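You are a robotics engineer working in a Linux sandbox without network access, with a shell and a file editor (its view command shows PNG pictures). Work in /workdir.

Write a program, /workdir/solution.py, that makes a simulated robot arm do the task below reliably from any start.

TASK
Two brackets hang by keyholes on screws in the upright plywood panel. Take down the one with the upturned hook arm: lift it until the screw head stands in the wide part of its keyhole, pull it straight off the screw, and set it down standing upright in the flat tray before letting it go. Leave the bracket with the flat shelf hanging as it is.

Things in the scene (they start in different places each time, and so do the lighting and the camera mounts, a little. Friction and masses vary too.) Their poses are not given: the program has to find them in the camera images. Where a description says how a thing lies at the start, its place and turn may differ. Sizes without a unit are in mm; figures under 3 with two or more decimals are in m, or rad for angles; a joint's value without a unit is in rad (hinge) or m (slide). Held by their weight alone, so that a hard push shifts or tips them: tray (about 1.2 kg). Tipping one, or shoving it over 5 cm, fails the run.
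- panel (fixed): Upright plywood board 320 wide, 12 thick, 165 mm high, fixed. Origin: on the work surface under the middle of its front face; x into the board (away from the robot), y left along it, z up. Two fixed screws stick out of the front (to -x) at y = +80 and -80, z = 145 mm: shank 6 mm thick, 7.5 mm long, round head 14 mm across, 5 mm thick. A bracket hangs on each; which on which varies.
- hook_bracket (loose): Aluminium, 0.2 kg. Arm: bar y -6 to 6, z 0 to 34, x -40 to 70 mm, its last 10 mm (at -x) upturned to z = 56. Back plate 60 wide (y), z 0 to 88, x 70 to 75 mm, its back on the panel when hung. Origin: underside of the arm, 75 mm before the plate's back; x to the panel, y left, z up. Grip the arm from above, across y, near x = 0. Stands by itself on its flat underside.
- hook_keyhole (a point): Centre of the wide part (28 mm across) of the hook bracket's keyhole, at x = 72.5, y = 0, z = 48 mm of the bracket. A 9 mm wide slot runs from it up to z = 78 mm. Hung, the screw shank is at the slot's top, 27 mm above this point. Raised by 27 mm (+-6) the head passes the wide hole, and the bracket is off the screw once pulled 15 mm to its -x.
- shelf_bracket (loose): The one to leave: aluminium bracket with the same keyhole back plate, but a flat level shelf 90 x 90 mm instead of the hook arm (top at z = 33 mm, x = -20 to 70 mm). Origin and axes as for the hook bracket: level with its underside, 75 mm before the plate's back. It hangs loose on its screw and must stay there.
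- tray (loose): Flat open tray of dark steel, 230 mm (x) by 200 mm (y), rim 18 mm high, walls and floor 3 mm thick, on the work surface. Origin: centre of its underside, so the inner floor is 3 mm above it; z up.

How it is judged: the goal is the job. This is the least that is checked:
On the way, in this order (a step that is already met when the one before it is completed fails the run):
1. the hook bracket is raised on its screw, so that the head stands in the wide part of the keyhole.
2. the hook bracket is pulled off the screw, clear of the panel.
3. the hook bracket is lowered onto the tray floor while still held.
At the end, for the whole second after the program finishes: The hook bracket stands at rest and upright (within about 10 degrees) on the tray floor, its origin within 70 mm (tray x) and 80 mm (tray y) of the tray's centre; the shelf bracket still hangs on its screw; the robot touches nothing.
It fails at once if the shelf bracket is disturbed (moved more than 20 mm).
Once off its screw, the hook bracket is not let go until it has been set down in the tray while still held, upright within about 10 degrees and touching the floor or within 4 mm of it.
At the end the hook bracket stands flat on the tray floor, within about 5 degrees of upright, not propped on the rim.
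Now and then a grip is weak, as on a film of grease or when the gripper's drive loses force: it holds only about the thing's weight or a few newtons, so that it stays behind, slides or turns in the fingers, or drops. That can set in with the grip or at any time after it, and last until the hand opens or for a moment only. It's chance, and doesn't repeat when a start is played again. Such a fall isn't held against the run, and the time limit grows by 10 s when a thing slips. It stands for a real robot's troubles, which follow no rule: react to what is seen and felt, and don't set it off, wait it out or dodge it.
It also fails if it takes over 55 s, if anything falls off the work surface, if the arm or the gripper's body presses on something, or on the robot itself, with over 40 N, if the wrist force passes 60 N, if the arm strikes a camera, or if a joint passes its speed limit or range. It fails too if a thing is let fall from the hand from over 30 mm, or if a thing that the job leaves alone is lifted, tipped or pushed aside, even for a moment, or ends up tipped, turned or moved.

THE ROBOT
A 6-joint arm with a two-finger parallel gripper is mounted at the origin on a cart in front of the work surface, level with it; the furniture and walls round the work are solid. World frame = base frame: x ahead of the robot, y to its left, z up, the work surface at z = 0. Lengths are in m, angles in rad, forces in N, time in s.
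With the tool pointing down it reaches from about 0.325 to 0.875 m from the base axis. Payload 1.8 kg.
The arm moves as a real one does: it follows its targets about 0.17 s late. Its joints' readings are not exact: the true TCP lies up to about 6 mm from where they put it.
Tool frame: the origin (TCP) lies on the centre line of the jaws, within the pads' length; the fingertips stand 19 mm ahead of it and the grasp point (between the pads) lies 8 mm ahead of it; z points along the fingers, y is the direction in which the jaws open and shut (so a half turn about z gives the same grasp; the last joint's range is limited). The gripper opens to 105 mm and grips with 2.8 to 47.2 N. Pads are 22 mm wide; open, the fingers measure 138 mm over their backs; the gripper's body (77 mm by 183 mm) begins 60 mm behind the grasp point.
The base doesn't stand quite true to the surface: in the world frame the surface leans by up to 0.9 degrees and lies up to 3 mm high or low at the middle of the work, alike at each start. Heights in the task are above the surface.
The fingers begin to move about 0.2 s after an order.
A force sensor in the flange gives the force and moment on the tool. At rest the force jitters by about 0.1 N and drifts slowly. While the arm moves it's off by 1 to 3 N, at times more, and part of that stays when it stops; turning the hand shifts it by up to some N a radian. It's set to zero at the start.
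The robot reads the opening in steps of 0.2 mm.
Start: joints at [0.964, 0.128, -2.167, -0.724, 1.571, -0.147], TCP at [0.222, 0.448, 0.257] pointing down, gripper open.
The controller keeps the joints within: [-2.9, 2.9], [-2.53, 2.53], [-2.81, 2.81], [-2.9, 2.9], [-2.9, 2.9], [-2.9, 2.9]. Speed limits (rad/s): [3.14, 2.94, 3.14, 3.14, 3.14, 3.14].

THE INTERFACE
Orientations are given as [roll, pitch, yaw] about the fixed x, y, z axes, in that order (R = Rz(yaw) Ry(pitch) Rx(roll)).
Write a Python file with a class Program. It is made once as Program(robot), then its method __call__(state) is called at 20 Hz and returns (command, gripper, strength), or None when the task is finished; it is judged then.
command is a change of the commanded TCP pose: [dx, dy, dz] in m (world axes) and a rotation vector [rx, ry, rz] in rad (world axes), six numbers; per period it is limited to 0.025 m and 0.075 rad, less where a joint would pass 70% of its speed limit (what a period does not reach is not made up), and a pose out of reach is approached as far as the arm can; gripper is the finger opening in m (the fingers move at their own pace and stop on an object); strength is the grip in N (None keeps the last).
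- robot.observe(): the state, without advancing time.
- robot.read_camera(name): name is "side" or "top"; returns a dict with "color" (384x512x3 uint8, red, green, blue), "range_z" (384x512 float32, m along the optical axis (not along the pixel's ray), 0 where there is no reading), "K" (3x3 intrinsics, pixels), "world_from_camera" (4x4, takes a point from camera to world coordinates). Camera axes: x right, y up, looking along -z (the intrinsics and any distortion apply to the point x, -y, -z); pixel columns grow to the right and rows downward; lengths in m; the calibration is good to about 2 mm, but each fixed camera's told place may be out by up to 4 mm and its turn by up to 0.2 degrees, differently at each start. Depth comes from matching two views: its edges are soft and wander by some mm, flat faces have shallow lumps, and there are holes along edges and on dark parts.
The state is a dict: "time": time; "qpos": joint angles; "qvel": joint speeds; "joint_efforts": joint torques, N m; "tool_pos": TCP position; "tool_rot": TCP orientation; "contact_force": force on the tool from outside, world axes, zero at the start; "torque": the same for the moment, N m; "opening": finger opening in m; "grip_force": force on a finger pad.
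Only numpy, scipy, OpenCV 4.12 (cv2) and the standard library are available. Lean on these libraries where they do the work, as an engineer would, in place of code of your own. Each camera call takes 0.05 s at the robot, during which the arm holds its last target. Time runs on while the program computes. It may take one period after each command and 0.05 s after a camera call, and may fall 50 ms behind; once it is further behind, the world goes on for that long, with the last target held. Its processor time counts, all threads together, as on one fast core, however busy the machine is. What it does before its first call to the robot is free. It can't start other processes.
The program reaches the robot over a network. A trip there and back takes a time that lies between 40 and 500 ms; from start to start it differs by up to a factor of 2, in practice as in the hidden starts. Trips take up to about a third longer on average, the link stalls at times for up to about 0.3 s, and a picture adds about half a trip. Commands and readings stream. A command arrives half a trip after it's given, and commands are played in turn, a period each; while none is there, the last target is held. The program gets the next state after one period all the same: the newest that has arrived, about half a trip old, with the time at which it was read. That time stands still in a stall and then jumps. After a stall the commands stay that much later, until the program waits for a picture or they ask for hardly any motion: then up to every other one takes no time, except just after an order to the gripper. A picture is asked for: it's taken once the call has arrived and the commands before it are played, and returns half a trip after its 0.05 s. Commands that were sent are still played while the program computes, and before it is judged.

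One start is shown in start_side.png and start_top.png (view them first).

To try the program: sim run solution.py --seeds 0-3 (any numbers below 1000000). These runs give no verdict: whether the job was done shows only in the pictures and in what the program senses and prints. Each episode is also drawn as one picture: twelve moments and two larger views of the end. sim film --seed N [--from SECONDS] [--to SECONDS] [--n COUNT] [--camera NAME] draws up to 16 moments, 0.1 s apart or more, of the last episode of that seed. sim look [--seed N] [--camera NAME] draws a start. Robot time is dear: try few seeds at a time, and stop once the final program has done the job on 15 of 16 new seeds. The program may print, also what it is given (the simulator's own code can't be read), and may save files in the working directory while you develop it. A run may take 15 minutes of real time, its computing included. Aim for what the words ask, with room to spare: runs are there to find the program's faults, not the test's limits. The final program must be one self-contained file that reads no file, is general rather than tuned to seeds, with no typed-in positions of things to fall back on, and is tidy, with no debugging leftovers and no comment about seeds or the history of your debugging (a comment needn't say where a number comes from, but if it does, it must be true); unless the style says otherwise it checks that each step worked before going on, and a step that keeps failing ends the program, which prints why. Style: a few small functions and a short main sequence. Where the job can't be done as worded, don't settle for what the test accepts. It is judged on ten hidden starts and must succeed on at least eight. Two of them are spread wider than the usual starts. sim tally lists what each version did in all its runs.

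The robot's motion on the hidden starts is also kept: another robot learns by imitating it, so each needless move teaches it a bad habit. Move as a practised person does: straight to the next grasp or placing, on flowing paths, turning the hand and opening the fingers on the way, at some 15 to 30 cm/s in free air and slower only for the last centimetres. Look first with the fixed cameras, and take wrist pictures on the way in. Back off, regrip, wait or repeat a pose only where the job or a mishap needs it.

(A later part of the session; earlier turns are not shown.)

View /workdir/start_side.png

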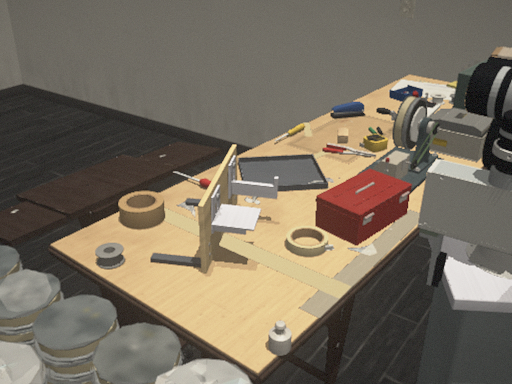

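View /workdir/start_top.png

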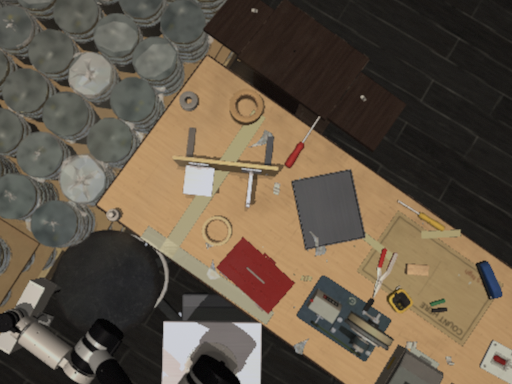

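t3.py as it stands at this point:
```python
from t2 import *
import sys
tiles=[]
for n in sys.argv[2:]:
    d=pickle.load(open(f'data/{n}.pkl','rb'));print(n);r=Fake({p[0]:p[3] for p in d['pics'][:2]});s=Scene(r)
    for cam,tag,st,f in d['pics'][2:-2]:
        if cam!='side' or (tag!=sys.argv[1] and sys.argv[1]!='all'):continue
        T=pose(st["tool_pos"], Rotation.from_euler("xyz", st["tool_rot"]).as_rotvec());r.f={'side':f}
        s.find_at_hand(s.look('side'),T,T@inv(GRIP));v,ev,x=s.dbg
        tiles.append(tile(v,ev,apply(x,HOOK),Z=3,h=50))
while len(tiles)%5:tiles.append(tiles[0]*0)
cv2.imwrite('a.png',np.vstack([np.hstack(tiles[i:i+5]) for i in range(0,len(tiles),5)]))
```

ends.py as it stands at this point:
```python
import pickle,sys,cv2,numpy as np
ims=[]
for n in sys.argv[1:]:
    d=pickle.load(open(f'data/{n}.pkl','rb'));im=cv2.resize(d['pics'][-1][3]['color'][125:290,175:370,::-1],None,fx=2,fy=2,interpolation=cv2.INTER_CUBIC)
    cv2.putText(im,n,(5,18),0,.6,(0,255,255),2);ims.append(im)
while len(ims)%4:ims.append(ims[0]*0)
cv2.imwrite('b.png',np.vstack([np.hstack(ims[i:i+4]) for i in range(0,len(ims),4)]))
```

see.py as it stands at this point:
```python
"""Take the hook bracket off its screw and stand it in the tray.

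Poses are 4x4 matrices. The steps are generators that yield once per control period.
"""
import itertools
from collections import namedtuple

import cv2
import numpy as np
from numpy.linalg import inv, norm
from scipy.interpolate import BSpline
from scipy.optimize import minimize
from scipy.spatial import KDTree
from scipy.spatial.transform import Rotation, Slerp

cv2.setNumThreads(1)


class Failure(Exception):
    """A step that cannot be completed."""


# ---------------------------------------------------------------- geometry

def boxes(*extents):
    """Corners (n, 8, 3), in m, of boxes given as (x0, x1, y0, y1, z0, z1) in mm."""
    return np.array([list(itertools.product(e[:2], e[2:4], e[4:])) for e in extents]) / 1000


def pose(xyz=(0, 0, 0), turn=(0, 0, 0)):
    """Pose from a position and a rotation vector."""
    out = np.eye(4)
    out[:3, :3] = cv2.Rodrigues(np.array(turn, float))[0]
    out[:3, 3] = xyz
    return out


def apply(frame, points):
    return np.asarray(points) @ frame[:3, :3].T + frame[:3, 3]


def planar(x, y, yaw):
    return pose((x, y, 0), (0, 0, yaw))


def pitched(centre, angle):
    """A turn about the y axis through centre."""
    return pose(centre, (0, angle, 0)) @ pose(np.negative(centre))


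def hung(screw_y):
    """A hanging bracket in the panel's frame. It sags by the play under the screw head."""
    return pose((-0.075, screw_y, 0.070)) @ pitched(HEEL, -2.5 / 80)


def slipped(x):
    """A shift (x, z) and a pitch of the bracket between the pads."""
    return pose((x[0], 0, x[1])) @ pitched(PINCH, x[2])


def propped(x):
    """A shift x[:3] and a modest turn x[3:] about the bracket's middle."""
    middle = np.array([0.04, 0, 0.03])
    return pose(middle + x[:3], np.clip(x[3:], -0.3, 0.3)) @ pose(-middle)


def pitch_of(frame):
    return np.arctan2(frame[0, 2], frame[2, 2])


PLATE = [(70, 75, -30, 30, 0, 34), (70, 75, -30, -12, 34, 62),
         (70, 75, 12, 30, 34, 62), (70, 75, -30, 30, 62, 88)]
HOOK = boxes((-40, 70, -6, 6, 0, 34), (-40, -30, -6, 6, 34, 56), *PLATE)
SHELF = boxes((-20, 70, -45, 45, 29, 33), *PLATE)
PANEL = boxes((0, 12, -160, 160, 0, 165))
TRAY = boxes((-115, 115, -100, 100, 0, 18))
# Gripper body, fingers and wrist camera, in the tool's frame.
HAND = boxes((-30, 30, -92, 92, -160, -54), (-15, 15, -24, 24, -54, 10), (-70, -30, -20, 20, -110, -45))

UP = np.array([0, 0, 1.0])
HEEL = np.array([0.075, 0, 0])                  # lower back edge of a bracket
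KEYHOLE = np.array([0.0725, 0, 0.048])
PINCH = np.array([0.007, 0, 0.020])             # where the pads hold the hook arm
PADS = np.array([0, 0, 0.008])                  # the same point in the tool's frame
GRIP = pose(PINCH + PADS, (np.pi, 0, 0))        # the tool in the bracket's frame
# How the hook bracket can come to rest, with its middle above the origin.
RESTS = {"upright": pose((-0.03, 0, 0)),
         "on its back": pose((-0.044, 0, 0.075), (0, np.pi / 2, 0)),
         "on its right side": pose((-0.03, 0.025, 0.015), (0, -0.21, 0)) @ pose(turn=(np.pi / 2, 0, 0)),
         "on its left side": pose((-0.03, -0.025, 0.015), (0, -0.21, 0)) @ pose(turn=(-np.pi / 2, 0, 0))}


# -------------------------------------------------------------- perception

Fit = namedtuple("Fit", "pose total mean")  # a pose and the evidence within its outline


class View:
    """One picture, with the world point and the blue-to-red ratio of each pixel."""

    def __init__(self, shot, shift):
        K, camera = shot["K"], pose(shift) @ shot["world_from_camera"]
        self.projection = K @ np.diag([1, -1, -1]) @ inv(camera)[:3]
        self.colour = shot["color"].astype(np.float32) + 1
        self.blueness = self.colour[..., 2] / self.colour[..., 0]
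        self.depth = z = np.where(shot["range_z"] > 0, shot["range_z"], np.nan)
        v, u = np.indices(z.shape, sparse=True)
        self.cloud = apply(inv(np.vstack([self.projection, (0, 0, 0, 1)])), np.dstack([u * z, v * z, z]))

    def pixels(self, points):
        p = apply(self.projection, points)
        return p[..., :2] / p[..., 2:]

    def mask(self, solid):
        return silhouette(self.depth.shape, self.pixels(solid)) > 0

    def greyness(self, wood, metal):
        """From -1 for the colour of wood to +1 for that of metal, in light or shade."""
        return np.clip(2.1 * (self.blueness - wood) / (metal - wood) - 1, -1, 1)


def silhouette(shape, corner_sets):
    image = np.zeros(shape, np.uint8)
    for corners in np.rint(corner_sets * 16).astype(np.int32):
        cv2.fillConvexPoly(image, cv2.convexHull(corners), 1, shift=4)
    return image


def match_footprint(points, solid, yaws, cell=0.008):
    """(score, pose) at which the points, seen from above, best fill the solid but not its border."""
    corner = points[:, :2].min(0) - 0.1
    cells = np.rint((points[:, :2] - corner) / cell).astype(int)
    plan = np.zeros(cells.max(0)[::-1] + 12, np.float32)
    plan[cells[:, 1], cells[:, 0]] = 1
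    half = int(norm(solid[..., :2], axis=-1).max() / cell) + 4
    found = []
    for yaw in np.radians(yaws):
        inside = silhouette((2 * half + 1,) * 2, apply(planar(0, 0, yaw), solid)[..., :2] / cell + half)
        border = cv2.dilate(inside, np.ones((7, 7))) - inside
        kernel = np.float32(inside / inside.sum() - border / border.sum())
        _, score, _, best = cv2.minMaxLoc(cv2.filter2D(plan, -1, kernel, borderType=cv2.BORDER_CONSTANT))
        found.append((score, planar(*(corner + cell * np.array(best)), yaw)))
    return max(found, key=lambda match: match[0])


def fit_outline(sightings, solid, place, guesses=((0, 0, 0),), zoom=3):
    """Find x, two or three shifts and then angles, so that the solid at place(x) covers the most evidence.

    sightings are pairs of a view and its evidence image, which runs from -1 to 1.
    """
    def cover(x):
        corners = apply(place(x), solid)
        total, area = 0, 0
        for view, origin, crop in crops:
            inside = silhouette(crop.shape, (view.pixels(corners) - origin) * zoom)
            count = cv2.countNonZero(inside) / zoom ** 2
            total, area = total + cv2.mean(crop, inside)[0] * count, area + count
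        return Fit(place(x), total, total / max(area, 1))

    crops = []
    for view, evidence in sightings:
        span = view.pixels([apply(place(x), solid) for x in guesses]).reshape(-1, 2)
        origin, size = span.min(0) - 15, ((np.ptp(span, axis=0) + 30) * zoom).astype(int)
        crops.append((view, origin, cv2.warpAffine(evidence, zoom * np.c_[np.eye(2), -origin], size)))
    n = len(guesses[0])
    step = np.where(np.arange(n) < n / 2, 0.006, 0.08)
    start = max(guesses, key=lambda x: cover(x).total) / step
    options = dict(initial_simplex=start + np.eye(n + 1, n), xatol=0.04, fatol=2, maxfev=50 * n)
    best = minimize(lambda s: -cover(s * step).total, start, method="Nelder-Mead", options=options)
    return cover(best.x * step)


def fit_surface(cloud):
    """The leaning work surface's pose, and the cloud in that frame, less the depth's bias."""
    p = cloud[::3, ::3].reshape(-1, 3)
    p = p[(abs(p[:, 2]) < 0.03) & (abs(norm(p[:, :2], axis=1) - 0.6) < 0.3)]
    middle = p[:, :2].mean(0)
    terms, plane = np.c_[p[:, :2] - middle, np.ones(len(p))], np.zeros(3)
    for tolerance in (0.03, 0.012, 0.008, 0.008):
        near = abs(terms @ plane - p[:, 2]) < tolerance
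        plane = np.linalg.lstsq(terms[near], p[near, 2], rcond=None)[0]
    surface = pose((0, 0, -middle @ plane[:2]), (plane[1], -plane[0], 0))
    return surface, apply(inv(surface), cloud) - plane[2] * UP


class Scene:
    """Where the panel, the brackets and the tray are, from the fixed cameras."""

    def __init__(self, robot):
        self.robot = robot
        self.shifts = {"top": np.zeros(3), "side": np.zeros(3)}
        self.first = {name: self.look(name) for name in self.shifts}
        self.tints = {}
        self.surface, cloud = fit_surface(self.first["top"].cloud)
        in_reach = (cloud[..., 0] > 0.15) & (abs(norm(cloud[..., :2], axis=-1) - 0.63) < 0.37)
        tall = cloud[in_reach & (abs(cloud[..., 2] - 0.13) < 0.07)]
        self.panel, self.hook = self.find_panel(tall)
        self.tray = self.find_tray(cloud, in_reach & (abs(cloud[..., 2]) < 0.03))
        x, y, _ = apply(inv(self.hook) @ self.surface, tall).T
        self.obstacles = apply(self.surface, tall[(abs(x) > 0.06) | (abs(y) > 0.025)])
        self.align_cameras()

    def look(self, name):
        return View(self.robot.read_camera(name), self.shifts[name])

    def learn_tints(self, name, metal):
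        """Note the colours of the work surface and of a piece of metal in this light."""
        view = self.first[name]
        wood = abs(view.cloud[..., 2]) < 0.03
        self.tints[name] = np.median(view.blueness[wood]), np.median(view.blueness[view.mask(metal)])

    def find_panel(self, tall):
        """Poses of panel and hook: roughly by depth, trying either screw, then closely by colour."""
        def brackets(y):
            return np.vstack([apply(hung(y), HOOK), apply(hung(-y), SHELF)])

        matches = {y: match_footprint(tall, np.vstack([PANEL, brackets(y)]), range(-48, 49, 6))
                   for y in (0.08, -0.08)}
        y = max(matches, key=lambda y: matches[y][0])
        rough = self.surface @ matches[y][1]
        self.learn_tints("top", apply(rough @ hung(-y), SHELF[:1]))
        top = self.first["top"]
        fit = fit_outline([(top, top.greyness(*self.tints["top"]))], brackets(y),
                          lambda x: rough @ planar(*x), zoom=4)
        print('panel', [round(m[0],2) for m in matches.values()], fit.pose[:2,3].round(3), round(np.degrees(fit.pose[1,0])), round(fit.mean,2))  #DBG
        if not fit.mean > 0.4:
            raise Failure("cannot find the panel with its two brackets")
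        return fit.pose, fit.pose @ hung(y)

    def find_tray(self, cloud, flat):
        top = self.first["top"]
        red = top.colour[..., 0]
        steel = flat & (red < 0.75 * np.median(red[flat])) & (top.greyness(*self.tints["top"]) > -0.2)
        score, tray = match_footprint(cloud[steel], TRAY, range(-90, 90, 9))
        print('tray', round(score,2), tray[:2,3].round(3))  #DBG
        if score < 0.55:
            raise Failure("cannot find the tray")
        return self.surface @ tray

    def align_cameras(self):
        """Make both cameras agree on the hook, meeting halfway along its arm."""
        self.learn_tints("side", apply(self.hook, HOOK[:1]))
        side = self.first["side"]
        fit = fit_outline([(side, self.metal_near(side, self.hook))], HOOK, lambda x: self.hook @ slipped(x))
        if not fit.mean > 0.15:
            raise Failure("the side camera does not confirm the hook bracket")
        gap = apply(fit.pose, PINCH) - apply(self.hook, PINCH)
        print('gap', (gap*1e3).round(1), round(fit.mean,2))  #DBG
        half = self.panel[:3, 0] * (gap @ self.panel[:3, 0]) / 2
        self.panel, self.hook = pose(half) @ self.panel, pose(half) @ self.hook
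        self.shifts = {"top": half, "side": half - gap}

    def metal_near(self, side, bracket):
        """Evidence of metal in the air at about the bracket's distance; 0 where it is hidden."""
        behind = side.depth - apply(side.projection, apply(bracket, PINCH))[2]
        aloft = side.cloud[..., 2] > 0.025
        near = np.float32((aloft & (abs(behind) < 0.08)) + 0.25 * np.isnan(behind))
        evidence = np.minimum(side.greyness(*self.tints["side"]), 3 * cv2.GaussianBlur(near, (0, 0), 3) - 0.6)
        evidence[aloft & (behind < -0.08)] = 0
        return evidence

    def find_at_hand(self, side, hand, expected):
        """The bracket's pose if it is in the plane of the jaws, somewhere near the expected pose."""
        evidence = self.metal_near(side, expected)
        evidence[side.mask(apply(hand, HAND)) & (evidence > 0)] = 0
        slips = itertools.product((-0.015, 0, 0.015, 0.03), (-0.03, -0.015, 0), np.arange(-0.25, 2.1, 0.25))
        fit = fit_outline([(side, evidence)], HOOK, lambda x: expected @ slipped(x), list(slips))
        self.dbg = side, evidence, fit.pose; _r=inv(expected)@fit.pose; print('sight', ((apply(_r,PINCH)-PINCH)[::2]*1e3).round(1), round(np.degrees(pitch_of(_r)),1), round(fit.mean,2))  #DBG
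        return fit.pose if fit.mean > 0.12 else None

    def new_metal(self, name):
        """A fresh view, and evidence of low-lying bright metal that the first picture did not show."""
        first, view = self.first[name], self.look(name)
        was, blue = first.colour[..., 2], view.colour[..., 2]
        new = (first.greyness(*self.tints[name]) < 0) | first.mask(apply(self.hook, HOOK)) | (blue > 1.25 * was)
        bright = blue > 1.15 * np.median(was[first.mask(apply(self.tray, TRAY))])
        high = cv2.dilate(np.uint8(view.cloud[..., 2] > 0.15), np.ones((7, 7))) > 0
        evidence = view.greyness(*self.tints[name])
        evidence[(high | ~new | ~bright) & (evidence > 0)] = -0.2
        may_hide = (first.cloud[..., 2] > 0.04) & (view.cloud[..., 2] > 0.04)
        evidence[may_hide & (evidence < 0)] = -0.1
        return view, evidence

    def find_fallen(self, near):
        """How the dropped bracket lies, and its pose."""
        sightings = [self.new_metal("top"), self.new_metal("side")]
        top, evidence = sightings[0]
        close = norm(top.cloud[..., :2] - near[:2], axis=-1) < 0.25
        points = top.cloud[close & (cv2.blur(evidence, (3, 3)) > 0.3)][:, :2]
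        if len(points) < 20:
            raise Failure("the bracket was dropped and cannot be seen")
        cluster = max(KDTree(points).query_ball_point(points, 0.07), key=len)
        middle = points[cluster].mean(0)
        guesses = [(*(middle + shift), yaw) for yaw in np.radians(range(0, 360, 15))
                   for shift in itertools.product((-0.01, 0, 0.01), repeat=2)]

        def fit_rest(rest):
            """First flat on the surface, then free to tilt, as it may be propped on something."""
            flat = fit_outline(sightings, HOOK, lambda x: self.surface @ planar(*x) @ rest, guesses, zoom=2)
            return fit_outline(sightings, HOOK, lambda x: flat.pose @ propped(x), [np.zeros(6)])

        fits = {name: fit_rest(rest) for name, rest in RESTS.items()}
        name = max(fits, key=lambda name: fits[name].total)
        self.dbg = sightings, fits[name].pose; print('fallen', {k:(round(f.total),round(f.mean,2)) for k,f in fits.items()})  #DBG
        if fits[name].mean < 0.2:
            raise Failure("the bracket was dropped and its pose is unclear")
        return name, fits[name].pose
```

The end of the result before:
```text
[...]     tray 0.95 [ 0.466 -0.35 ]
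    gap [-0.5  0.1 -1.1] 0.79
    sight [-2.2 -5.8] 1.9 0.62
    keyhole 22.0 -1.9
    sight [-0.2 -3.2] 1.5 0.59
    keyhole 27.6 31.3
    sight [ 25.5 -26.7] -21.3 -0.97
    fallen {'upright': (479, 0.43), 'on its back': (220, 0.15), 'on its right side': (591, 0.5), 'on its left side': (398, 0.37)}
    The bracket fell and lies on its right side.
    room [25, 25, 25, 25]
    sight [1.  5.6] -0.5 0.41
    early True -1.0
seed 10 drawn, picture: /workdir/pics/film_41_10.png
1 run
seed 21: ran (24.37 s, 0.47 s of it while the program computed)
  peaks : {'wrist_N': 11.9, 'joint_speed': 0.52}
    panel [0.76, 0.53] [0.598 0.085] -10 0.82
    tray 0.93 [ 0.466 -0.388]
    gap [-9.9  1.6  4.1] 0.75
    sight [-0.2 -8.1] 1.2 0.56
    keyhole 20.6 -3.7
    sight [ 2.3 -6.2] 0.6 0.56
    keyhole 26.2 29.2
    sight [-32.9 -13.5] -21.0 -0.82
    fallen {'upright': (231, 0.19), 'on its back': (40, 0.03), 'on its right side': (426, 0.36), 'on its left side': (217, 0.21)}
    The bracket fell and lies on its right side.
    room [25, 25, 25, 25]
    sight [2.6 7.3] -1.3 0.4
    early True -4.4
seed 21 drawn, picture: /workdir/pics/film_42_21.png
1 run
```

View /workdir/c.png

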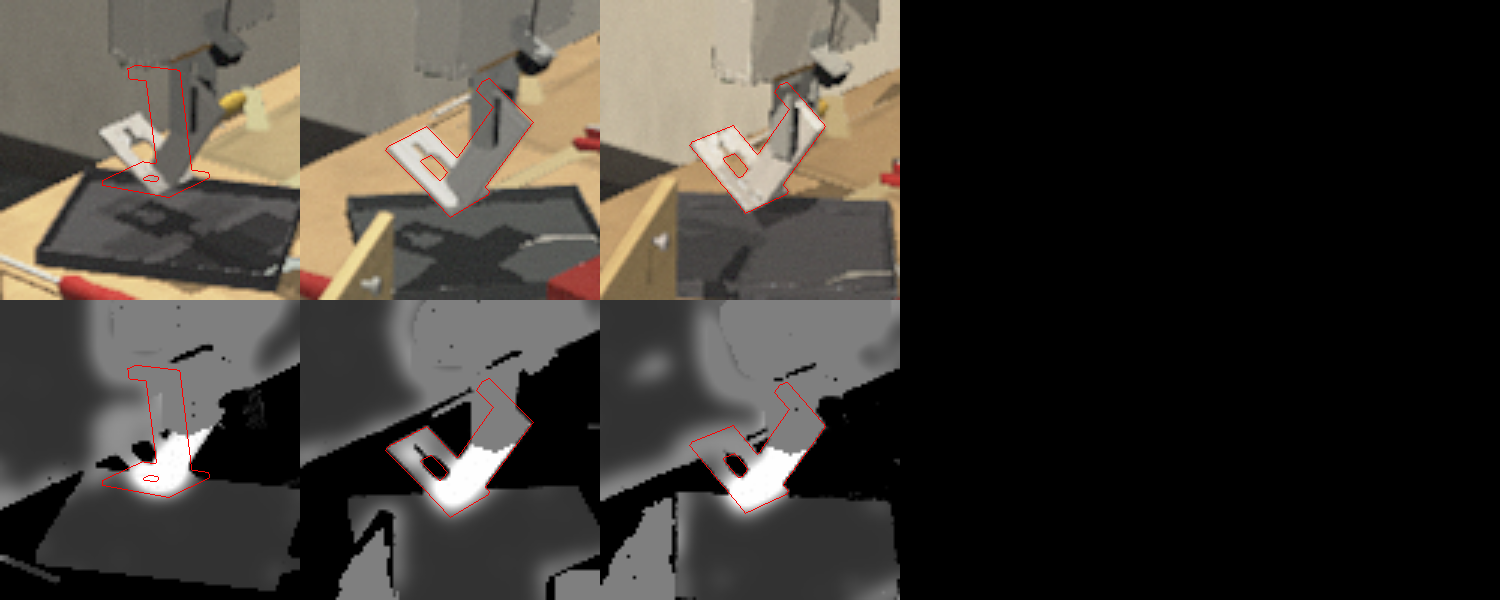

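```bash
cd /workdir; cp b.png f21.png; python3 - <<'E'
s=open('see.py').read()
a="lambda x: expected @ slipped(x), list(slips))";assert a in s
s=s.replace(a,"lambda x: expected @ inv(slipped(x)), list(slips))")
a="(-0.015, 0, 0.015, 0.03), (-0.03, -0.015, 0), np.arange(-0.25, 2.1, 0.25)";assert a in s
s=s.replace(a,"(-0.03, -0.015, 0, 0.015), (-0.008, 0, 0.012, 0.027), np.arange(-2, 0.3, 0.2)")
s=s.replace("A shift (x, z) and a pitch of the bracket between the pads.","A shift (x, z) and a pitch about the pinch, all in the plane of the pads.")
open('see.py','w').write(s)
E
python3 t3.py all sideb16 d19 back23 d17 r22 r20 d7| grep -E 'sight|^[a-z]+[0-9]+$' | tr '\n' ' '; python3 ends.py e10 e21 d7 d17 side10 back23 d19 sideb16
```

View /workdir/f21.png

View /workdir/b.png

```bash
cd /workdir; cat see.py act.py | grep -v '#DBG' > solution.py; wc solution.py; cat solution.py | head -330
```

```bash
cd /workdir; tail -n +331 solution.py
```

```text
sideb16 sight [-2.3 -1.9] -0.9 0.45 sight [-0.2  1.5] -0.0 0.44 sight [ -2.2 -17.4] 110.0 -0.19 sight [-3.8 55.9] 81.0 -0.09 sight [ 5.9 -8.1] 59.9 0.33 d19 sight [-2.3 -6.4] 2.8 0.6 sight [ 2.6 -3.4] 1.2 0.6 sight [  5.8 -35.5] 94.6 -0.27 sight [ 12.2 -39.7] 32.0 -0.29 sight [10.3 -9.1] 58.5 0.32 back23 sight [-0.8 -1.7] 1.3 0.63 sight [2.1 0.4] 1.1 0.61 sight [-112.3  211.9] 57.5 0.08 sight [-8.2 43.2] -43.8 0.01 sight [ 65.3 164.7] -145.3 0.04 sight [12.5 -7.9] 57.6 0.34 d17 sight [-1.5 -4. ] 2.7 0.6 sight [15. -7.] 12.4 0.61 sight [  6.2 -26.9] -0.2 0.79 sight [ -2.7 -29.9] 0.0 0.79 sight [ -2.3 -29.9] 0.2 0.8 sight [-2.1 -3.3] 1.8 0.63 sight [ 2.8 -3.4] 1.0 0.62 sight [-3.9 -3. ] 1.3 0.45 r22 sight [-0.8 -3.2] 2.0 0.48 sight [ 0.4 -1.6] 1.7 0.4 sight [-5.1 -1.5] 9.6 0.41 r20 sight [-2.2  0.8] 4.3 0.36 sight [-0.3  1.8] 4.5 0.29 sight [-2.   5.6] 5.3 0.31 d7 sight [ -1.7 -29.2] -0.5 0.72 sight [ -2.1 -30.6] -0.6 0.74 sight [-0.9 -2.1] 2.3 0.58 sight [ 2.5 -1.3] 2.4 0.52 sight [-3.4  4.1] 1.1 0.34
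```

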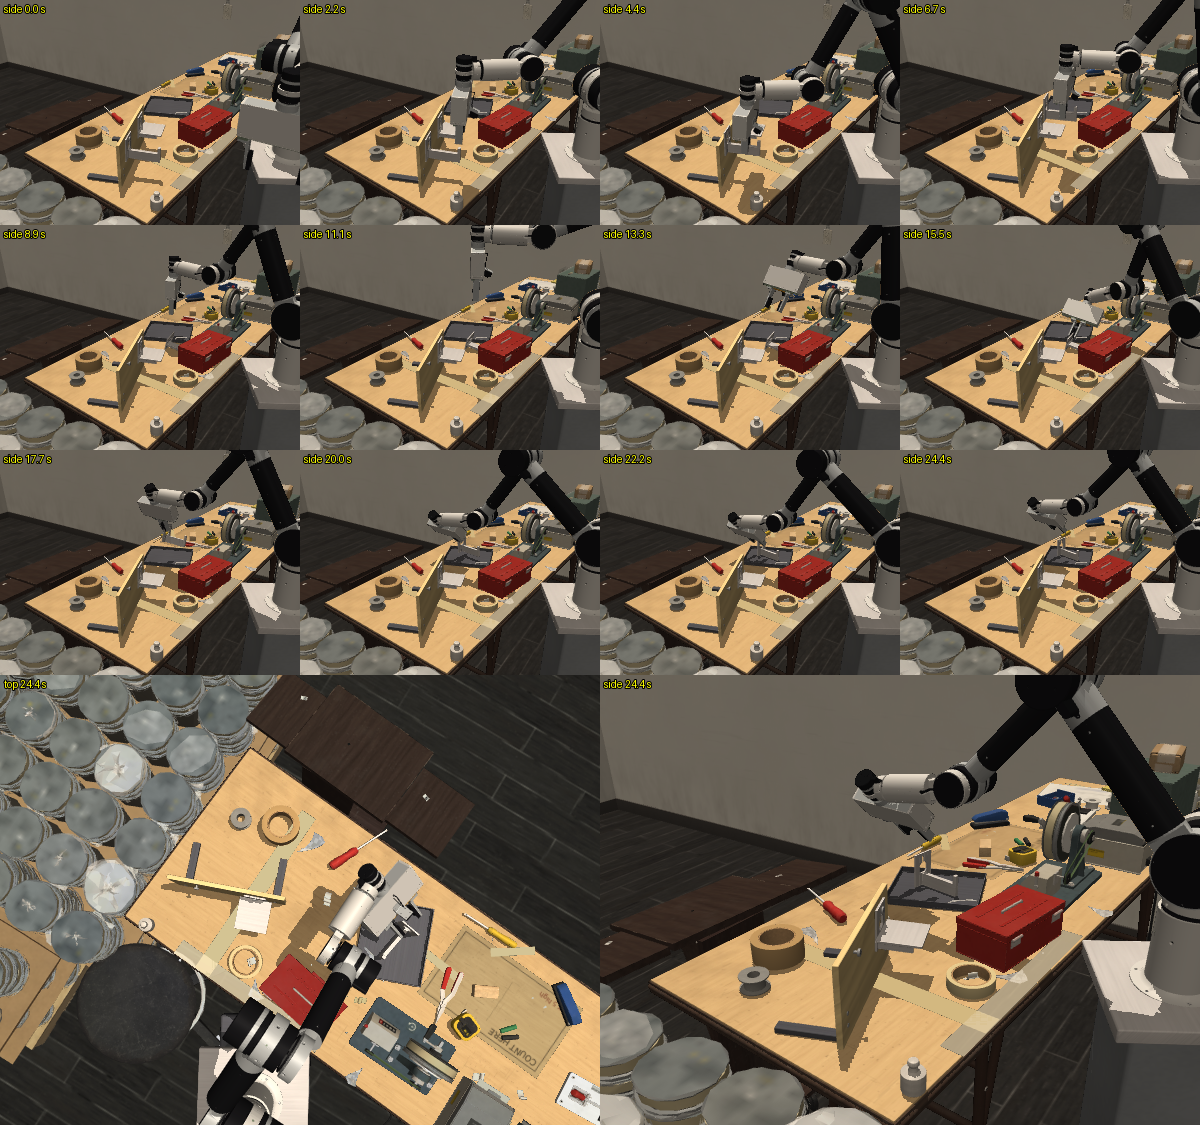

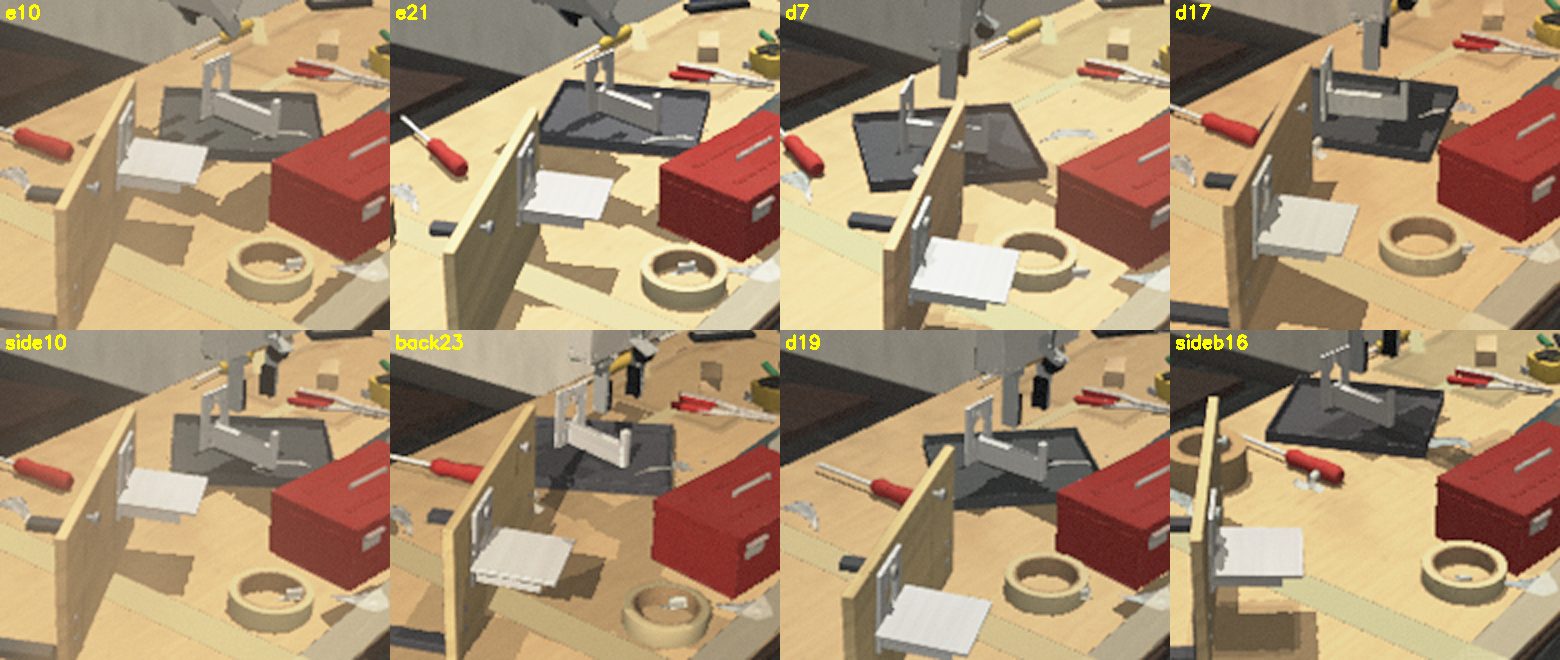

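```text
  635  3636 28737 solution.py
"""Take the hook bracket off its screw and stand it in the tray.

Poses are 4x4 matrices. The steps are generators that yield once per control period.
"""
import itertools
from collections import namedtuple

import cv2
import numpy as np
from numpy.linalg import inv, norm
from scipy.interpolate import BSpline
from scipy.optimize import minimize
from scipy.spatial import KDTree
from scipy.spatial.transform import Rotation, Slerp

cv2.setNumThreads(1)


class Failure(Exception):
    """A step that cannot be completed."""


# ---------------------------------------------------------------- geometry

def boxes(*extents):
    """Corners (n, 8, 3), in m, of boxes given as (x0, x1, y0, y1, z0, z1) in mm."""
    return np.array([list(itertools.product(e[:2], e[2:4], e[4:])) for e in extents]) / 1000


def pose(xyz=(0, 0, 0), turn=(0, 0, 0)):
    """Pose from a position and a rotation vector."""
    out = np.eye(4)
    out[:3, :3] = cv2.Rodrigues(np.array(turn, float))[0]
    out[:3, 3] = xyz
    return out


def apply(frame, points):
    return np.asarray(points) @ frame[:3, :3].T + frame[:3, 3]


def planar(x, y, yaw):
    return pose((x, y, 0), (0, 0, yaw))


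def pitched(centre, angle):
    """A turn about the y axis through centre."""
    return pose(centre, (0, angle, 0)) @ pose(np.negative(centre))


def hung(screw_y):
    """A hanging bracket in the panel's frame. It sags by the play under the screw head."""
    return pose((-0.075, screw_y, 0.070)) @ pitched(HEEL, -2.5 / 80)


def slipped(x):
    """A shift (x, z) and a pitch about the pinch, all in the plane of the pads."""
    return pose((x[0], 0, x[1])) @ pitched(PINCH, x[2])


def propped(x):
    """A shift x[:3] and a modest turn x[3:] about the bracket's middle."""
    middle = np.array([0.04, 0, 0.03])
    return pose(middle + x[:3], np.clip(x[3:], -0.3, 0.3)) @ pose(-middle)


def pitch_of(frame):
    return np.arctan2(frame[0, 2], frame[2, 2])


PLATE = [(70, 75, -30, 30, 0, 34), (70, 75, -30, -12, 34, 62),
         (70, 75, 12, 30, 34, 62), (70, 75, -30, 30, 62, 88)]
HOOK = boxes((-40, 70, -6, 6, 0, 34), (-40, -30, -6, 6, 34, 56), *PLATE)
SHELF = boxes((-20, 70, -45, 45, 29, 33), *PLATE)
PANEL = boxes((0, 12, -160, 160, 0, 165))
TRAY = boxes((-115, 115, -100, 100, 0, 18))
# Gripper body, fingers and wrist camera, in the tool's frame.
HAND = boxes((-30, 30, -92, 92, -160, -54), (-15, 15, -24, 24, -54, 10), (-70, -30, -20, 20, -110, -45))

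UP = np.array([0, 0, 1.0])
HEEL = np.array([0.075, 0, 0])                  # lower back edge of a bracket
KEYHOLE = np.array([0.0725, 0, 0.048])
PINCH = np.array([0.007, 0, 0.020])             # where the pads hold the hook arm
PADS = np.array([0, 0, 0.008])                  # the same point in the tool's frame
GRIP = pose(PINCH + PADS, (np.pi, 0, 0))        # the tool in the bracket's frame
# How the hook bracket can come to rest, with its middle above the origin.
RESTS = {"upright": pose((-0.03, 0, 0)),
         "on its back": pose((-0.044, 0, 0.075), (0, np.pi / 2, 0)),
         "on its right side": pose((-0.03, 0.025, 0.015), (0, -0.21, 0)) @ pose(turn=(np.pi / 2, 0, 0)),
         "on its left side": pose((-0.03, -0.025, 0.015), (0, -0.21, 0)) @ pose(turn=(-np.pi / 2, 0, 0))}


# -------------------------------------------------------------- perception

Fit = namedtuple("Fit", "pose total mean")  # a pose and the evidence within its outline


class View:
    """One picture, with the world point and the blue-to-red ratio of each pixel."""

    def __init__(self, shot, shift):
        K, camera = shot["K"], pose(shift) @ shot["world_from_camera"]
        self.projection = K @ np.diag([1, -1, -1]) @ inv(camera)[:3]
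        self.colour = shot["color"].astype(np.float32) + 1
        self.blueness = self.colour[..., 2] / self.colour[..., 0]
        self.depth = z = np.where(shot["range_z"] > 0, shot["range_z"], np.nan)
        v, u = np.indices(z.shape, sparse=True)
        self.cloud = apply(inv(np.vstack([self.projection, (0, 0, 0, 1)])), np.dstack([u * z, v * z, z]))

    def pixels(self, points):
        p = apply(self.projection, points)
        return p[..., :2] / p[..., 2:]

    def mask(self, solid):
        return silhouette(self.depth.shape, self.pixels(solid)) > 0

    def greyness(self, wood, metal):
        """From -1 for the colour of wood to +1 for that of metal, in light or shade."""
        return np.clip(2.1 * (self.blueness - wood) / (metal - wood) - 1, -1, 1)


def silhouette(shape, corner_sets):
    image = np.zeros(shape, np.uint8)
    for corners in np.rint(corner_sets * 16).astype(np.int32):
        cv2.fillConvexPoly(image, cv2.convexHull(corners), 1, shift=4)
    return image


def match_footprint(points, solid, yaws, cell=0.008):
    """(score, pose) at which the points, seen from above, best fill the solid but not its border."""
    corner = points[:, :2].min(0) - 0.1
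    cells = np.rint((points[:, :2] - corner) / cell).astype(int)
    plan = np.zeros(cells.max(0)[::-1] + 12, np.float32)
    plan[cells[:, 1], cells[:, 0]] = 1
    half = int(norm(solid[..., :2], axis=-1).max() / cell) + 4
    found = []
    for yaw in np.radians(yaws):
        inside = silhouette((2 * half + 1,) * 2, apply(planar(0, 0, yaw), solid)[..., :2] / cell + half)
        border = cv2.dilate(inside, np.ones((7, 7))) - inside
        kernel = np.float32(inside / inside.sum() - border / border.sum())
        _, score, _, best = cv2.minMaxLoc(cv2.filter2D(plan, -1, kernel, borderType=cv2.BORDER_CONSTANT))
        found.append((score, planar(*(corner + cell * np.array(best)), yaw)))
    return max(found, key=lambda match: match[0])


def fit_outline(sightings, solid, place, guesses=((0, 0, 0),), zoom=3):
    """Find x, two or three shifts and then angles, so that the solid at place(x) covers the most evidence.

    sightings are pairs of a view and its evidence image, which runs from -1 to 1.
    """
    def cover(x):
        corners = apply(place(x), solid)
        total, area = 0, 0
        for view, origin, crop in crops:
            inside = silhouette(crop.shape, (view.pixels(corners) - origin) * zoom)
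            count = cv2.countNonZero(inside) / zoom ** 2
            total, area = total + cv2.mean(crop, inside)[0] * count, area + count
        return Fit(place(x), total, total / max(area, 1))

    crops = []
    for view, evidence in sightings:
        span = view.pixels([apply(place(x), solid) for x in guesses]).reshape(-1, 2)
        origin, size = span.min(0) - 15, ((np.ptp(span, axis=0) + 30) * zoom).astype(int)
        crops.append((view, origin, cv2.warpAffine(evidence, zoom * np.c_[np.eye(2), -origin], size)))
    n = len(guesses[0])
    step = np.where(np.arange(n) < n / 2, 0.006, 0.08)
    start = max(guesses, key=lambda x: cover(x).total) / step
    options = dict(initial_simplex=start + np.eye(n + 1, n), xatol=0.04, fatol=2, maxfev=50 * n)
    best = minimize(lambda s: -cover(s * step).total, start, method="Nelder-Mead", options=options)
    return cover(best.x * step)


def fit_surface(cloud):
    """The leaning work surface's pose, and the cloud in that frame, less the depth's bias."""
    p = cloud[::3, ::3].reshape(-1, 3)
    p = p[(abs(p[:, 2]) < 0.03) & (abs(norm(p[:, :2], axis=1) - 0.6) < 0.3)]
    middle = p[:, :2].mean(0)
    terms, plane = np.c_[p[:, :2] - middle, np.ones(len(p))], np.zeros(3)
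    for tolerance in (0.03, 0.012, 0.008, 0.008):
        near = abs(terms @ plane - p[:, 2]) < tolerance
        plane = np.linalg.lstsq(terms[near], p[near, 2], rcond=None)[0]
    surface = pose((0, 0, -middle @ plane[:2]), (plane[1], -plane[0], 0))
    return surface, apply(inv(surface), cloud) - plane[2] * UP


class Scene:
    """Where the panel, the brackets and the tray are, from the fixed cameras."""

    def __init__(self, robot):
        self.robot = robot
        self.shifts = {"top": np.zeros(3), "side": np.zeros(3)}
        self.first = {name: self.look(name) for name in self.shifts}
        self.tints = {}
        self.surface, cloud = fit_surface(self.first["top"].cloud)
        in_reach = (cloud[..., 0] > 0.15) & (abs(norm(cloud[..., :2], axis=-1) - 0.63) < 0.37)
        tall = cloud[in_reach & (abs(cloud[..., 2] - 0.13) < 0.07)]
        self.panel, self.hook = self.find_panel(tall)
        self.tray = self.find_tray(cloud, in_reach & (abs(cloud[..., 2]) < 0.03))
        x, y, _ = apply(inv(self.hook) @ self.surface, tall).T
        self.obstacles = apply(self.surface, tall[(abs(x) > 0.06) | (abs(y) > 0.025)])
        self.align_cameras()

    def look(self, name):
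        return View(self.robot.read_camera(name), self.shifts[name])

    def learn_tints(self, name, metal):
        """Note the colours of the work surface and of a piece of metal in this light."""
        view = self.first[name]
        wood = abs(view.cloud[..., 2]) < 0.03
        self.tints[name] = np.median(view.blueness[wood]), np.median(view.blueness[view.mask(metal)])

    def find_panel(self, tall):
        """Poses of panel and hook: roughly by depth, trying either screw, then closely by colour."""
        def brackets(y):
            return np.vstack([apply(hung(y), HOOK), apply(hung(-y), SHELF)])

        matches = {y: match_footprint(tall, np.vstack([PANEL, brackets(y)]), range(-48, 49, 6))
                   for y in (0.08, -0.08)}
        y = max(matches, key=lambda y: matches[y][0])
        rough = self.surface @ matches[y][1]
        self.learn_tints("top", apply(rough @ hung(-y), SHELF[:1]))
        top = self.first["top"]
        fit = fit_outline([(top, top.greyness(*self.tints["top"]))], brackets(y),
                          lambda x: rough @ planar(*x), zoom=4)
        if not fit.mean > 0.4:
            raise Failure("cannot find the panel with its two brackets")
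        return fit.pose, fit.pose @ hung(y)

    def find_tray(self, cloud, flat):
        top = self.first["top"]
        red = top.colour[..., 0]
        steel = flat & (red < 0.75 * np.median(red[flat])) & (top.greyness(*self.tints["top"]) > -0.2)
        score, tray = match_footprint(cloud[steel], TRAY, range(-90, 90, 9))
        if score < 0.55:
            raise Failure("cannot find the tray")
        return self.surface @ tray

    def align_cameras(self):
        """Make both cameras agree on the hook, meeting halfway along its arm."""
        self.learn_tints("side", apply(self.hook, HOOK[:1]))
        side = self.first["side"]
        fit = fit_outline([(side, self.metal_near(side, self.hook))], HOOK, lambda x: self.hook @ slipped(x))
        if not fit.mean > 0.15:
            raise Failure("the side camera does not confirm the hook bracket")
        gap = apply(fit.pose, PINCH) - apply(self.hook, PINCH)
        half = self.panel[:3, 0] * (gap @ self.panel[:3, 0]) / 2
        self.panel, self.hook = pose(half) @ self.panel, pose(half) @ self.hook
        self.shifts = {"top": half, "side": half - gap}

    def metal_near(self, side, bracket):
        """Evidence of metal in the air at about the bracket's distance; 0 where it is hidden."""
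        behind = side.depth - apply(side.projection, apply(bracket, PINCH))[2]
        aloft = side.cloud[..., 2] > 0.025
        near = np.float32((aloft & (abs(behind) < 0.08)) + 0.25 * np.isnan(behind))
        evidence = np.minimum(side.greyness(*self.tints["side"]), 3 * cv2.GaussianBlur(near, (0, 0), 3) - 0.6)
        evidence[aloft & (behind < -0.08)] = 0
        return evidence

    def find_at_hand(self, side, hand, expected):
        """The bracket's pose if it is in the plane of the jaws, somewhere near the expected pose."""
        evidence = self.metal_near(side, expected)
        evidence[side.mask(apply(hand, HAND)) & (evidence > 0)] = 0
        slips = itertools.product((-0.03, -0.015, 0, 0.015), (-0.008, 0, 0.012, 0.027), np.arange(-2, 0.3, 0.2))
        fit = fit_outline([(side, evidence)], HOOK, lambda x: expected @ inv(slipped(x)), list(slips))
        return fit.pose if fit.mean > 0.12 else None

    def new_metal(self, name):
        """A fresh view, and evidence of low-lying bright metal that the first picture did not show."""
        first, view = self.first[name], self.look(name)
        was, blue = first.colour[..., 2], view.colour[..., 2]
        new = (first.greyness(*self.tints[name]) < 0) | first.mask(apply(self.hook, HOOK)) | (blue > 1.25 * was)
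        bright = blue > 1.15 * np.median(was[first.mask(apply(self.tray, TRAY))])
        high = cv2.dilate(np.uint8(view.cloud[..., 2] > 0.15), np.ones((7, 7))) > 0
        evidence = view.greyness(*self.tints[name])
        evidence[(high | ~new | ~bright) & (evidence > 0)] = -0.2
        may_hide = (first.cloud[..., 2] > 0.04) & (view.cloud[..., 2] > 0.04)
        evidence[may_hide & (evidence < 0)] = -0.1
        return view, evidence

    def find_fallen(self, near):
        """How the dropped bracket lies, and its pose."""
        sightings = [self.new_metal("top"), self.new_metal("side")]
        top, evidence = sightings[0]
        close = norm(top.cloud[..., :2] - near[:2], axis=-1) < 0.25
        points = top.cloud[close & (cv2.blur(evidence, (3, 3)) > 0.3)][:, :2]
        if len(points) < 20:
            raise Failure("the bracket was dropped and cannot be seen")
        cluster = max(KDTree(points).query_ball_point(points, 0.07), key=len)
        middle = points[cluster].mean(0)
        guesses = [(*(middle + shift), yaw) for yaw in np.radians(range(0, 360, 15))
                   for shift in itertools.product((-0.01, 0, 0.01), repeat=2)]

        def fit_rest(rest):
            """First flat on the surface, then free to tilt, as it may be propped on something."""
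            flat = fit_outline(sightings, HOOK, lambda x: self.surface @ planar(*x) @ rest, guesses, zoom=2)
            return fit_outline(sightings, HOOK, lambda x: flat.pose @ propped(x), [np.zeros(6)])

        fits = {name: fit_rest(rest) for name, rest in RESTS.items()}
        name = max(fits, key=lambda name: fits[name].total)
        if fits[name].mean < 0.2:
            raise Failure("the bracket was dropped and its pose is unclear")
        return name, fits[name].pose


# ------------------------------------------------------------------ motion

PERIOD = 0.05
OPEN = 0.055          # finger opening around the hook arm
FIRM, LIGHT = 45, 8   # grip forces: to carry the bracket, and to let it turn between the pads
RAISE = 0.027         # brings the screw head into the wide part of the keyhole
PULL = 0.035          # takes the plate well past the screw head
HOVER = 0.095         # height over the tray at which the grip is checked


def sweep(start, goal, via=(), speed=0.28, accel=0.7, arrive=0.0):
    """Poses, one a period, on a spline past the via points. The hand is turned on the way."""
    points = np.array([start[:3, 3], *via, goal[:3, 3]])
    degree = min(3, len(points) - 1)
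    knots = np.pad(np.linspace(0, 1, len(points) - degree + 1), degree, "edge")
    path = BSpline(knots, points, degree)(np.linspace(0, 1, 200))
    lengths = norm(np.diff(path, axis=0), axis=1) + 1e-9
    gone = np.cumsum(lengths) - lengths / 2
    speeds = np.sqrt(np.minimum(2 * accel * gone, arrive ** 2 + accel * (lengths.sum() - gone)))
    times = np.r_[0, np.cumsum(lengths / np.minimum(speeds, speed))]
    ends = Rotation.from_matrix([start[:3, :3], goal[:3, :3]])
    duration = max(times[-1], 1.8 * (ends[0].inv() * ends[1]).magnitude())
    shares = np.linspace(0, 1, int(duration / PERIOD) + 2)[1:]
    places = np.column_stack([np.interp(shares * times[-1], times, axis) for axis in path.T])
    turns = Slerp([0, 1], ends)(np.sin(np.pi / 2 * np.minimum(shares / 0.75, 1)) ** 2)
    return [pose(place, turn) for place, turn in zip(places, turns.as_rotvec())]
```

```text


class Arm:
    """The commanded tool pose and grip, and what the robot has reported."""

    def __init__(self, robot):
        self.robot = robot
        self.states = [robot.observe()]
        self.target = self.hand()
        self.opening, self.strength = OPEN, FIRM

    def hand(self):
        state = self.robot.observe()
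        return pose(state["tool_pos"], Rotation.from_euler("xyz", state["tool_rot"]).as_rotvec())

    def force(self, samples=1):
        return np.median([state["contact_force"] for state in self.states[-samples:]], axis=0)

    def holding(self):
        return 0.003 < self.states[-1]["opening"] < 0.018

    def holding_firmly(self):
        return self.holding() and self.states[-1]["grip_force"] > FIRM / 2

    def wait(self, seconds, until):
        for _ in range(round(seconds / PERIOD)):
            if until():
                break
            yield
        return until()

    def catch_up(self):
        """Let the lagging arm come near its target."""
        yield from self.wait(0.8, lambda: norm((self.target - self.hand())[:3, 3]) < 0.011)

    def follow(self, poses, until=None, drift=None):
        """Play poses, shifted by the velocity drift(). True if until() stopped the arm."""
        offset = np.zeros(3)
        for target in poses:
            if until and until():
                yield from self.halt()
                return True
            if drift:
                offset += drift() * PERIOD
            self.target = pose(offset) @ target
            yield
        return False

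    def move(self, goal, until=None, drift=None, **path):
        return (yield from self.follow(sweep(self.target, goal, **path), until, drift))

    def halt(self):
        """Take back the lead that the target has over the arm."""
        lead = self.target[:3, 3] - self.hand()[:3, 3]
        steps = int(norm(lead) / 0.015) + 1
        for _ in range(steps):
            self.target = pose(-0.8 * lead / steps) @ self.target
            yield

    def close(self):
        """Shut the fingers. Returns the wrist force from just before they touched."""
        self.opening, self.strength = 0, FIRM
        yield from self.wait(1.5, lambda: self.states[-1]["opening"] < OPEN - 0.015)
        unloaded = self.force(5)
        yield from self.wait(0.8, self.holding_firmly)
        return unloaded

    def release(self):
        self.opening = OPEN
        if not (yield from self.wait(2, lambda: self.states[-1]["opening"] > OPEN - 0.014)):
            raise Failure("the fingers do not open")


# ------------------------------------------------------------------- steps

def reach(arm, goal):
    """Bring the open fingers round the bracket, from above unless they are astride it already."""
    astride = norm(arm.target[:3, 3] - goal[:3, 3]) < 0.06
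    via = [] if astride else goal[:3, 3] + np.outer((0.14, 0.08), UP)
    blocked = yield from arm.move(goal, via=via, until=lambda: (arm.force() - arm.force(10))[2] > 10)
    return not blocked


def look_at_hand(arm, scene, grip=GRIP):
    """The bracket's pose once the arm is at its target, or None if it is not seen at the hand."""
    side, hand = scene.look("side"), arm.hand()
    seen = scene.find_at_hand(side, hand, hand @ inv(grip))
    return None if seen is None else arm.target @ inv(hand) @ seen


def keyhole_travel(arm, scene):
    """How far the keyhole is seen to be (raised, pulled) from where it hung; nan if unseen."""
    bracket = look_at_hand(arm, scene)
    if bracket is None:
        return np.nan, np.nan
    inward, _, up = (apply(bracket, KEYHOLE) - apply(scene.hook, KEYHOLE)) @ scene.panel[:3, :3]
    return up, -inward


def unhook(arm, scene):
    """Grip the bracket, raise it and pull it off its screw. If it stays behind, hang it back."""
    inward, left, up = scene.panel[:3, :3].T
    unloaded = yield from arm.close()
    if not arm.holding_firmly():
        return False

    def give_way():
        push = (arm.force(3) - unloaded) @ left
        return left * np.clip(0.001 * (push - np.clip(push, -1.5, 1.5)), -0.015, 0.015)

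    def resisted(direction, limit):
        return lambda: (unloaded - arm.force()) @ direction > limit

    # Friction in the joints leaves the rising hand low and drawn back, so aim a little high and inward.
    lift = (RAISE + 0.003) * up + 0.003 * inward
    yield from arm.move(pose(lift) @ arm.target, speed=0.06, accel=0.4, drift=give_way)
    yield from arm.catch_up()
    raised, _ = keyhole_travel(arm, scene)
    if arm.holding_firmly() and raised > RAISE - 0.010:
        level = pose(np.clip((RAISE - raised) / 2, -0.003, 0.003) * up) @ arm.target
        caught = yield from arm.move(pose(-PULL * inward) @ level, via=[level[:3, 3]] * 2, speed=0.06,
                                     accel=0.12, arrive=0.04, until=resisted(-inward, 18))
        yield from arm.catch_up()
        raised, pulled = keyhole_travel(arm, scene)
        if not (caught or pulled < 0.015):
            return arm.holding()
        if arm.holding():
            yield from arm.move(level, speed=0.025, until=resisted(inward, 6))
    if arm.holding() and raised > 0.005:
        yield from arm.move(pose((0.005 - raised) * up) @ arm.target, speed=0.025,
                            until=resisted(-up, 6), drift=give_way)
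    return False


def pick_up(arm):
    """Grip the fallen bracket and lift it clear."""
    yield from arm.close()
    if not arm.holding_firmly():
        return False
    yield from arm.move(pose(0.09 * UP) @ arm.target, arrive=0.1)
    return True


def carry(arm, scene, goal):
    """Sweep round the end of the panel, well above what stands in the way. False on a drop."""
    start, end = apply(inv(scene.panel), [arm.target[:3, 3], goal[:3, 3]])
    corner = (start + end) / 2
    if end[0] > start[0] and abs(start[1]) < 0.25:
        corner[:2] = start[0], np.clip(end[1], -0.29, 0.29)
    via = apply(scene.panel, np.vstack([np.linspace(start, corner, 4), (corner + end) / 2]))
    ahead = scene.obstacles[apply(inv(scene.panel), scene.obstacles)[:, 0] < -0.04]
    below = ahead[KDTree(via[:, :2]).query(ahead[:, :2])[0] < 0.07, 2]
    clear = np.percentile(below, 90) + 0.09 if len(below) > 20 else 0
    via[:, 2] = max(arm.target[2, 3], goal[2, 3], clear)
    yield from arm.follow(itertools.takewhile(lambda _: arm.holding(), sweep(arm.target, goal, via)))
    return arm.holding()


def stand_up(arm, spot, grip, bracket, loaded):
    """Right a bracket that has turned in the fingers by rolling it over its heel on the tray floor.

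    Returns the tool pose at which it stands on the spot.
    """
    pinch = apply(inv(bracket) @ arm.target, PADS)
    pinch[2] = max(pinch[2], PINCH[2])  # keeps the fingertips off the floor
    tilt = np.clip(pitch_of(inv(spot) @ bracket), 0, np.pi / 2)

    def tool(angle):
        lean = min(tilt - angle, angle, 0.3)  # turning along at first keeps the heel from skidding
        pads = pose(apply(pitched(HEEL, angle), pinch), (0, -lean, 0))
        return spot @ pads @ pose(-apply(grip, PADS)) @ grip

    def keep_contact():
        return UP * np.clip(0.001 * ((arm.force(3) - loaded)[2] - 6), -0.005, 0.03)

    arc = [tool(tilt * np.cos(phase) ** 2) for phase in np.linspace(0, np.pi / 2, 6 + int(30 * tilt))]
    yield from arm.move(arc[0], via=[(*arc[0][:2, 3], arm.target[2, 3])], speed=0.12, accel=0.25)
    arm.strength = LIGHT
    yield from arm.follow(arc, drift=keep_contact)
    return arc[-1]


def set_down(arm, scene, spot, grip):
    """Lower the bracket onto the spot. True if it meets the floor at the height of an upright one."""
    loaded = arm.force(9)
    bracket = look_at_hand(arm, scene, grip)
    slip = np.eye(4) if bracket is None else grip @ inv(arm.target) @ bracket

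    def touching(limit):
        return lambda: (arm.force() - loaded)[2] > limit or not arm.holding()

    if pitch_of(slip) > 0.12 or slip[2, 3] < -0.008:
        goal = yield from stand_up(arm, spot, grip, bracket, loaded)
    else:
        goal = spot @ pitched(PINCH, np.clip(-pitch_of(slip), -0.2, 0.2)) @ grip
        speed = 0.03 if bracket is None else 0.15
        if (yield from arm.move(pose(0.008 * UP) @ goal, speed=speed, arrive=0.016, until=touching(5))):
            return False
    touched = yield from arm.move(pose(-0.02 * UP) @ goal, speed=0.016, until=touching(3.5))
    return touched and arm.holding() and arm.hand()[2, 3] < goal[2, 3] + 0.01


def deliver(arm, scene, grip):
    """Carry the bracket to the middle of the tray and stand it there. False if it was dropped."""
    x, y, _ = floor = apply(scene.tray, 0.003 * UP)
    # A regripped bracket is stood pointing at the robot, which leaves the wrist most room to lean.
    spot = scene.panel.copy() if grip is GRIP else scene.surface @ planar(0, 0, np.arctan2(y, x))
    spot[:3, 3] = floor - 0.02 * spot[:3, 0]
    for _ in range(3):
        arm.strength = FIRM
        if not (yield from carry(arm, scene, pose(HOVER * UP) @ spot @ grip)):
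            return False
        if (yield from set_down(arm, scene, spot, grip)):
            return True
    raise Failure("the bracket does not come to stand on the tray floor")


def regrips(lie):
    """Ways to take a fallen bracket: the tool in its frame (when taken, when stood in the tray)."""
    for half_turn in (planar(0, 0, 0), planar(0, 0, np.pi)):
        if lie == "upright":
            for pitch, along in itertools.product((0, 0.15), (0, 0.015, -0.012)):
                yield (slipped((along, 0, pitch)) @ GRIP @ half_turn,) * 2
        elif lie == "on its back":  # taken by the arm, to be rolled upright in the tray
            for pitch in (-1.0, -1.3, -1.6):
                yield slipped((-0.01, 0, pitch)) @ GRIP @ half_turn, GRIP @ half_turn
        else:  # taken by the plate's upper corner, to be turned upright in the air
            upper = 1 if lie == "on its right side" else -1
            for roll in (0.8, 1.0):
                corner = pose((KEYHOLE[0], 0.016 * upper, 0.072), (-roll * upper, 0, 0))
                yield (corner @ planar(0, 0, np.pi / 2) @ pose(-PINCH) @ GRIP @ half_turn,) * 2


def choose_regrip(scene, lie, bracket):
    """The tool pose and grip for the fallen bracket that leave the hand most room."""
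    obstacles = KDTree(scene.obstacles)
    shell = np.vstack([list(itertools.product(*np.linspace(box[0], box[-1], 9).T)) for box in HAND])

    def room(option):
        tool = option[0]
        facing, _, leaning = tool[:2, 3] @ tool[:2, :3] / norm(tool[:2, 3])
        if facing < -0.7 or leaning > 0.35:
            return 0  # the last joint would be near its stop, or the wrist near the surface
        return min(obstacles.query(apply(tool, shell), k=3)[0][:, -1].min(), 0.025)

    options = [(bracket @ taken, grip) for taken, grip in regrips(lie)]
    best = max(options, key=room)
    if room(best) < 0.008:
        raise Failure("the hand has no room to take the fallen bracket")
    return best


def still_hanging(arm, scene):
    seen = scene.find_at_hand(scene.look("side"), arm.hand(), scene.hook)
    return seen is not None and norm(apply(seen, KEYHOLE) - apply(scene.hook, KEYHOLE)) < 0.025


def look_for_fallen(arm, scene):
    """Swing the arm out of the cameras' way. Returns the tool pose and grip to take the bracket."""
    lost_at = arm.hand()[:3, 3]
    aside = planar(0, 0, np.arctan2(lost_at[1], lost_at[0]) + 0.65) @ pose((0.44, 0, 0.32)) @ GRIP
    yield from arm.move(aside, via=[(*arm.target[:2, 3], 0.26)] * 2)
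    yield from arm.catch_up()
    lie, bracket = scene.find_fallen(lost_at)
    print(f"The bracket fell and lies {lie}.")
    return choose_regrip(scene, lie, bracket)


def take_down_bracket(arm, scene):
    hanging, tool, grip = True, scene.hook @ GRIP, GRIP
    for _ in range(5):
        reached = yield from reach(arm, tool)
        taken = reached and (yield from (unhook(arm, scene) if hanging else pick_up(arm)))
        standing = taken and (yield from deliver(arm, scene, grip))
        yield from arm.release()
        if standing:
            yield from arm.move(pose(0.08 * UP) @ arm.target)
            return
        hanging = hanging and still_hanging(arm, scene)
        if hanging:
            print("The bracket stayed on its screw.")
        else:
            tool, grip = yield from look_for_fallen(arm, scene)
    raise Failure("the grip on the bracket keeps failing")


class Program:
    def __init__(self, robot):
        self.arm = Arm(robot)
        self.steps = self.run(robot)

    def run(self, robot):
        try:
            yield from take_down_bracket(self.arm, Scene(robot))
        except Failure as why:
            print("Stopped:", why)

    def __call__(self, state):
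        arm = self.arm
        arm.states.append(state)
        before = arm.target
        if next(self.steps, "done") == "done":
            return None
        turn = Rotation.from_matrix(arm.target[:3, :3] @ before[:3, :3].T).as_rotvec()
        return np.r_[arm.target[:3, 3] - before[:3, 3], turn], arm.opening, arm.strength
```

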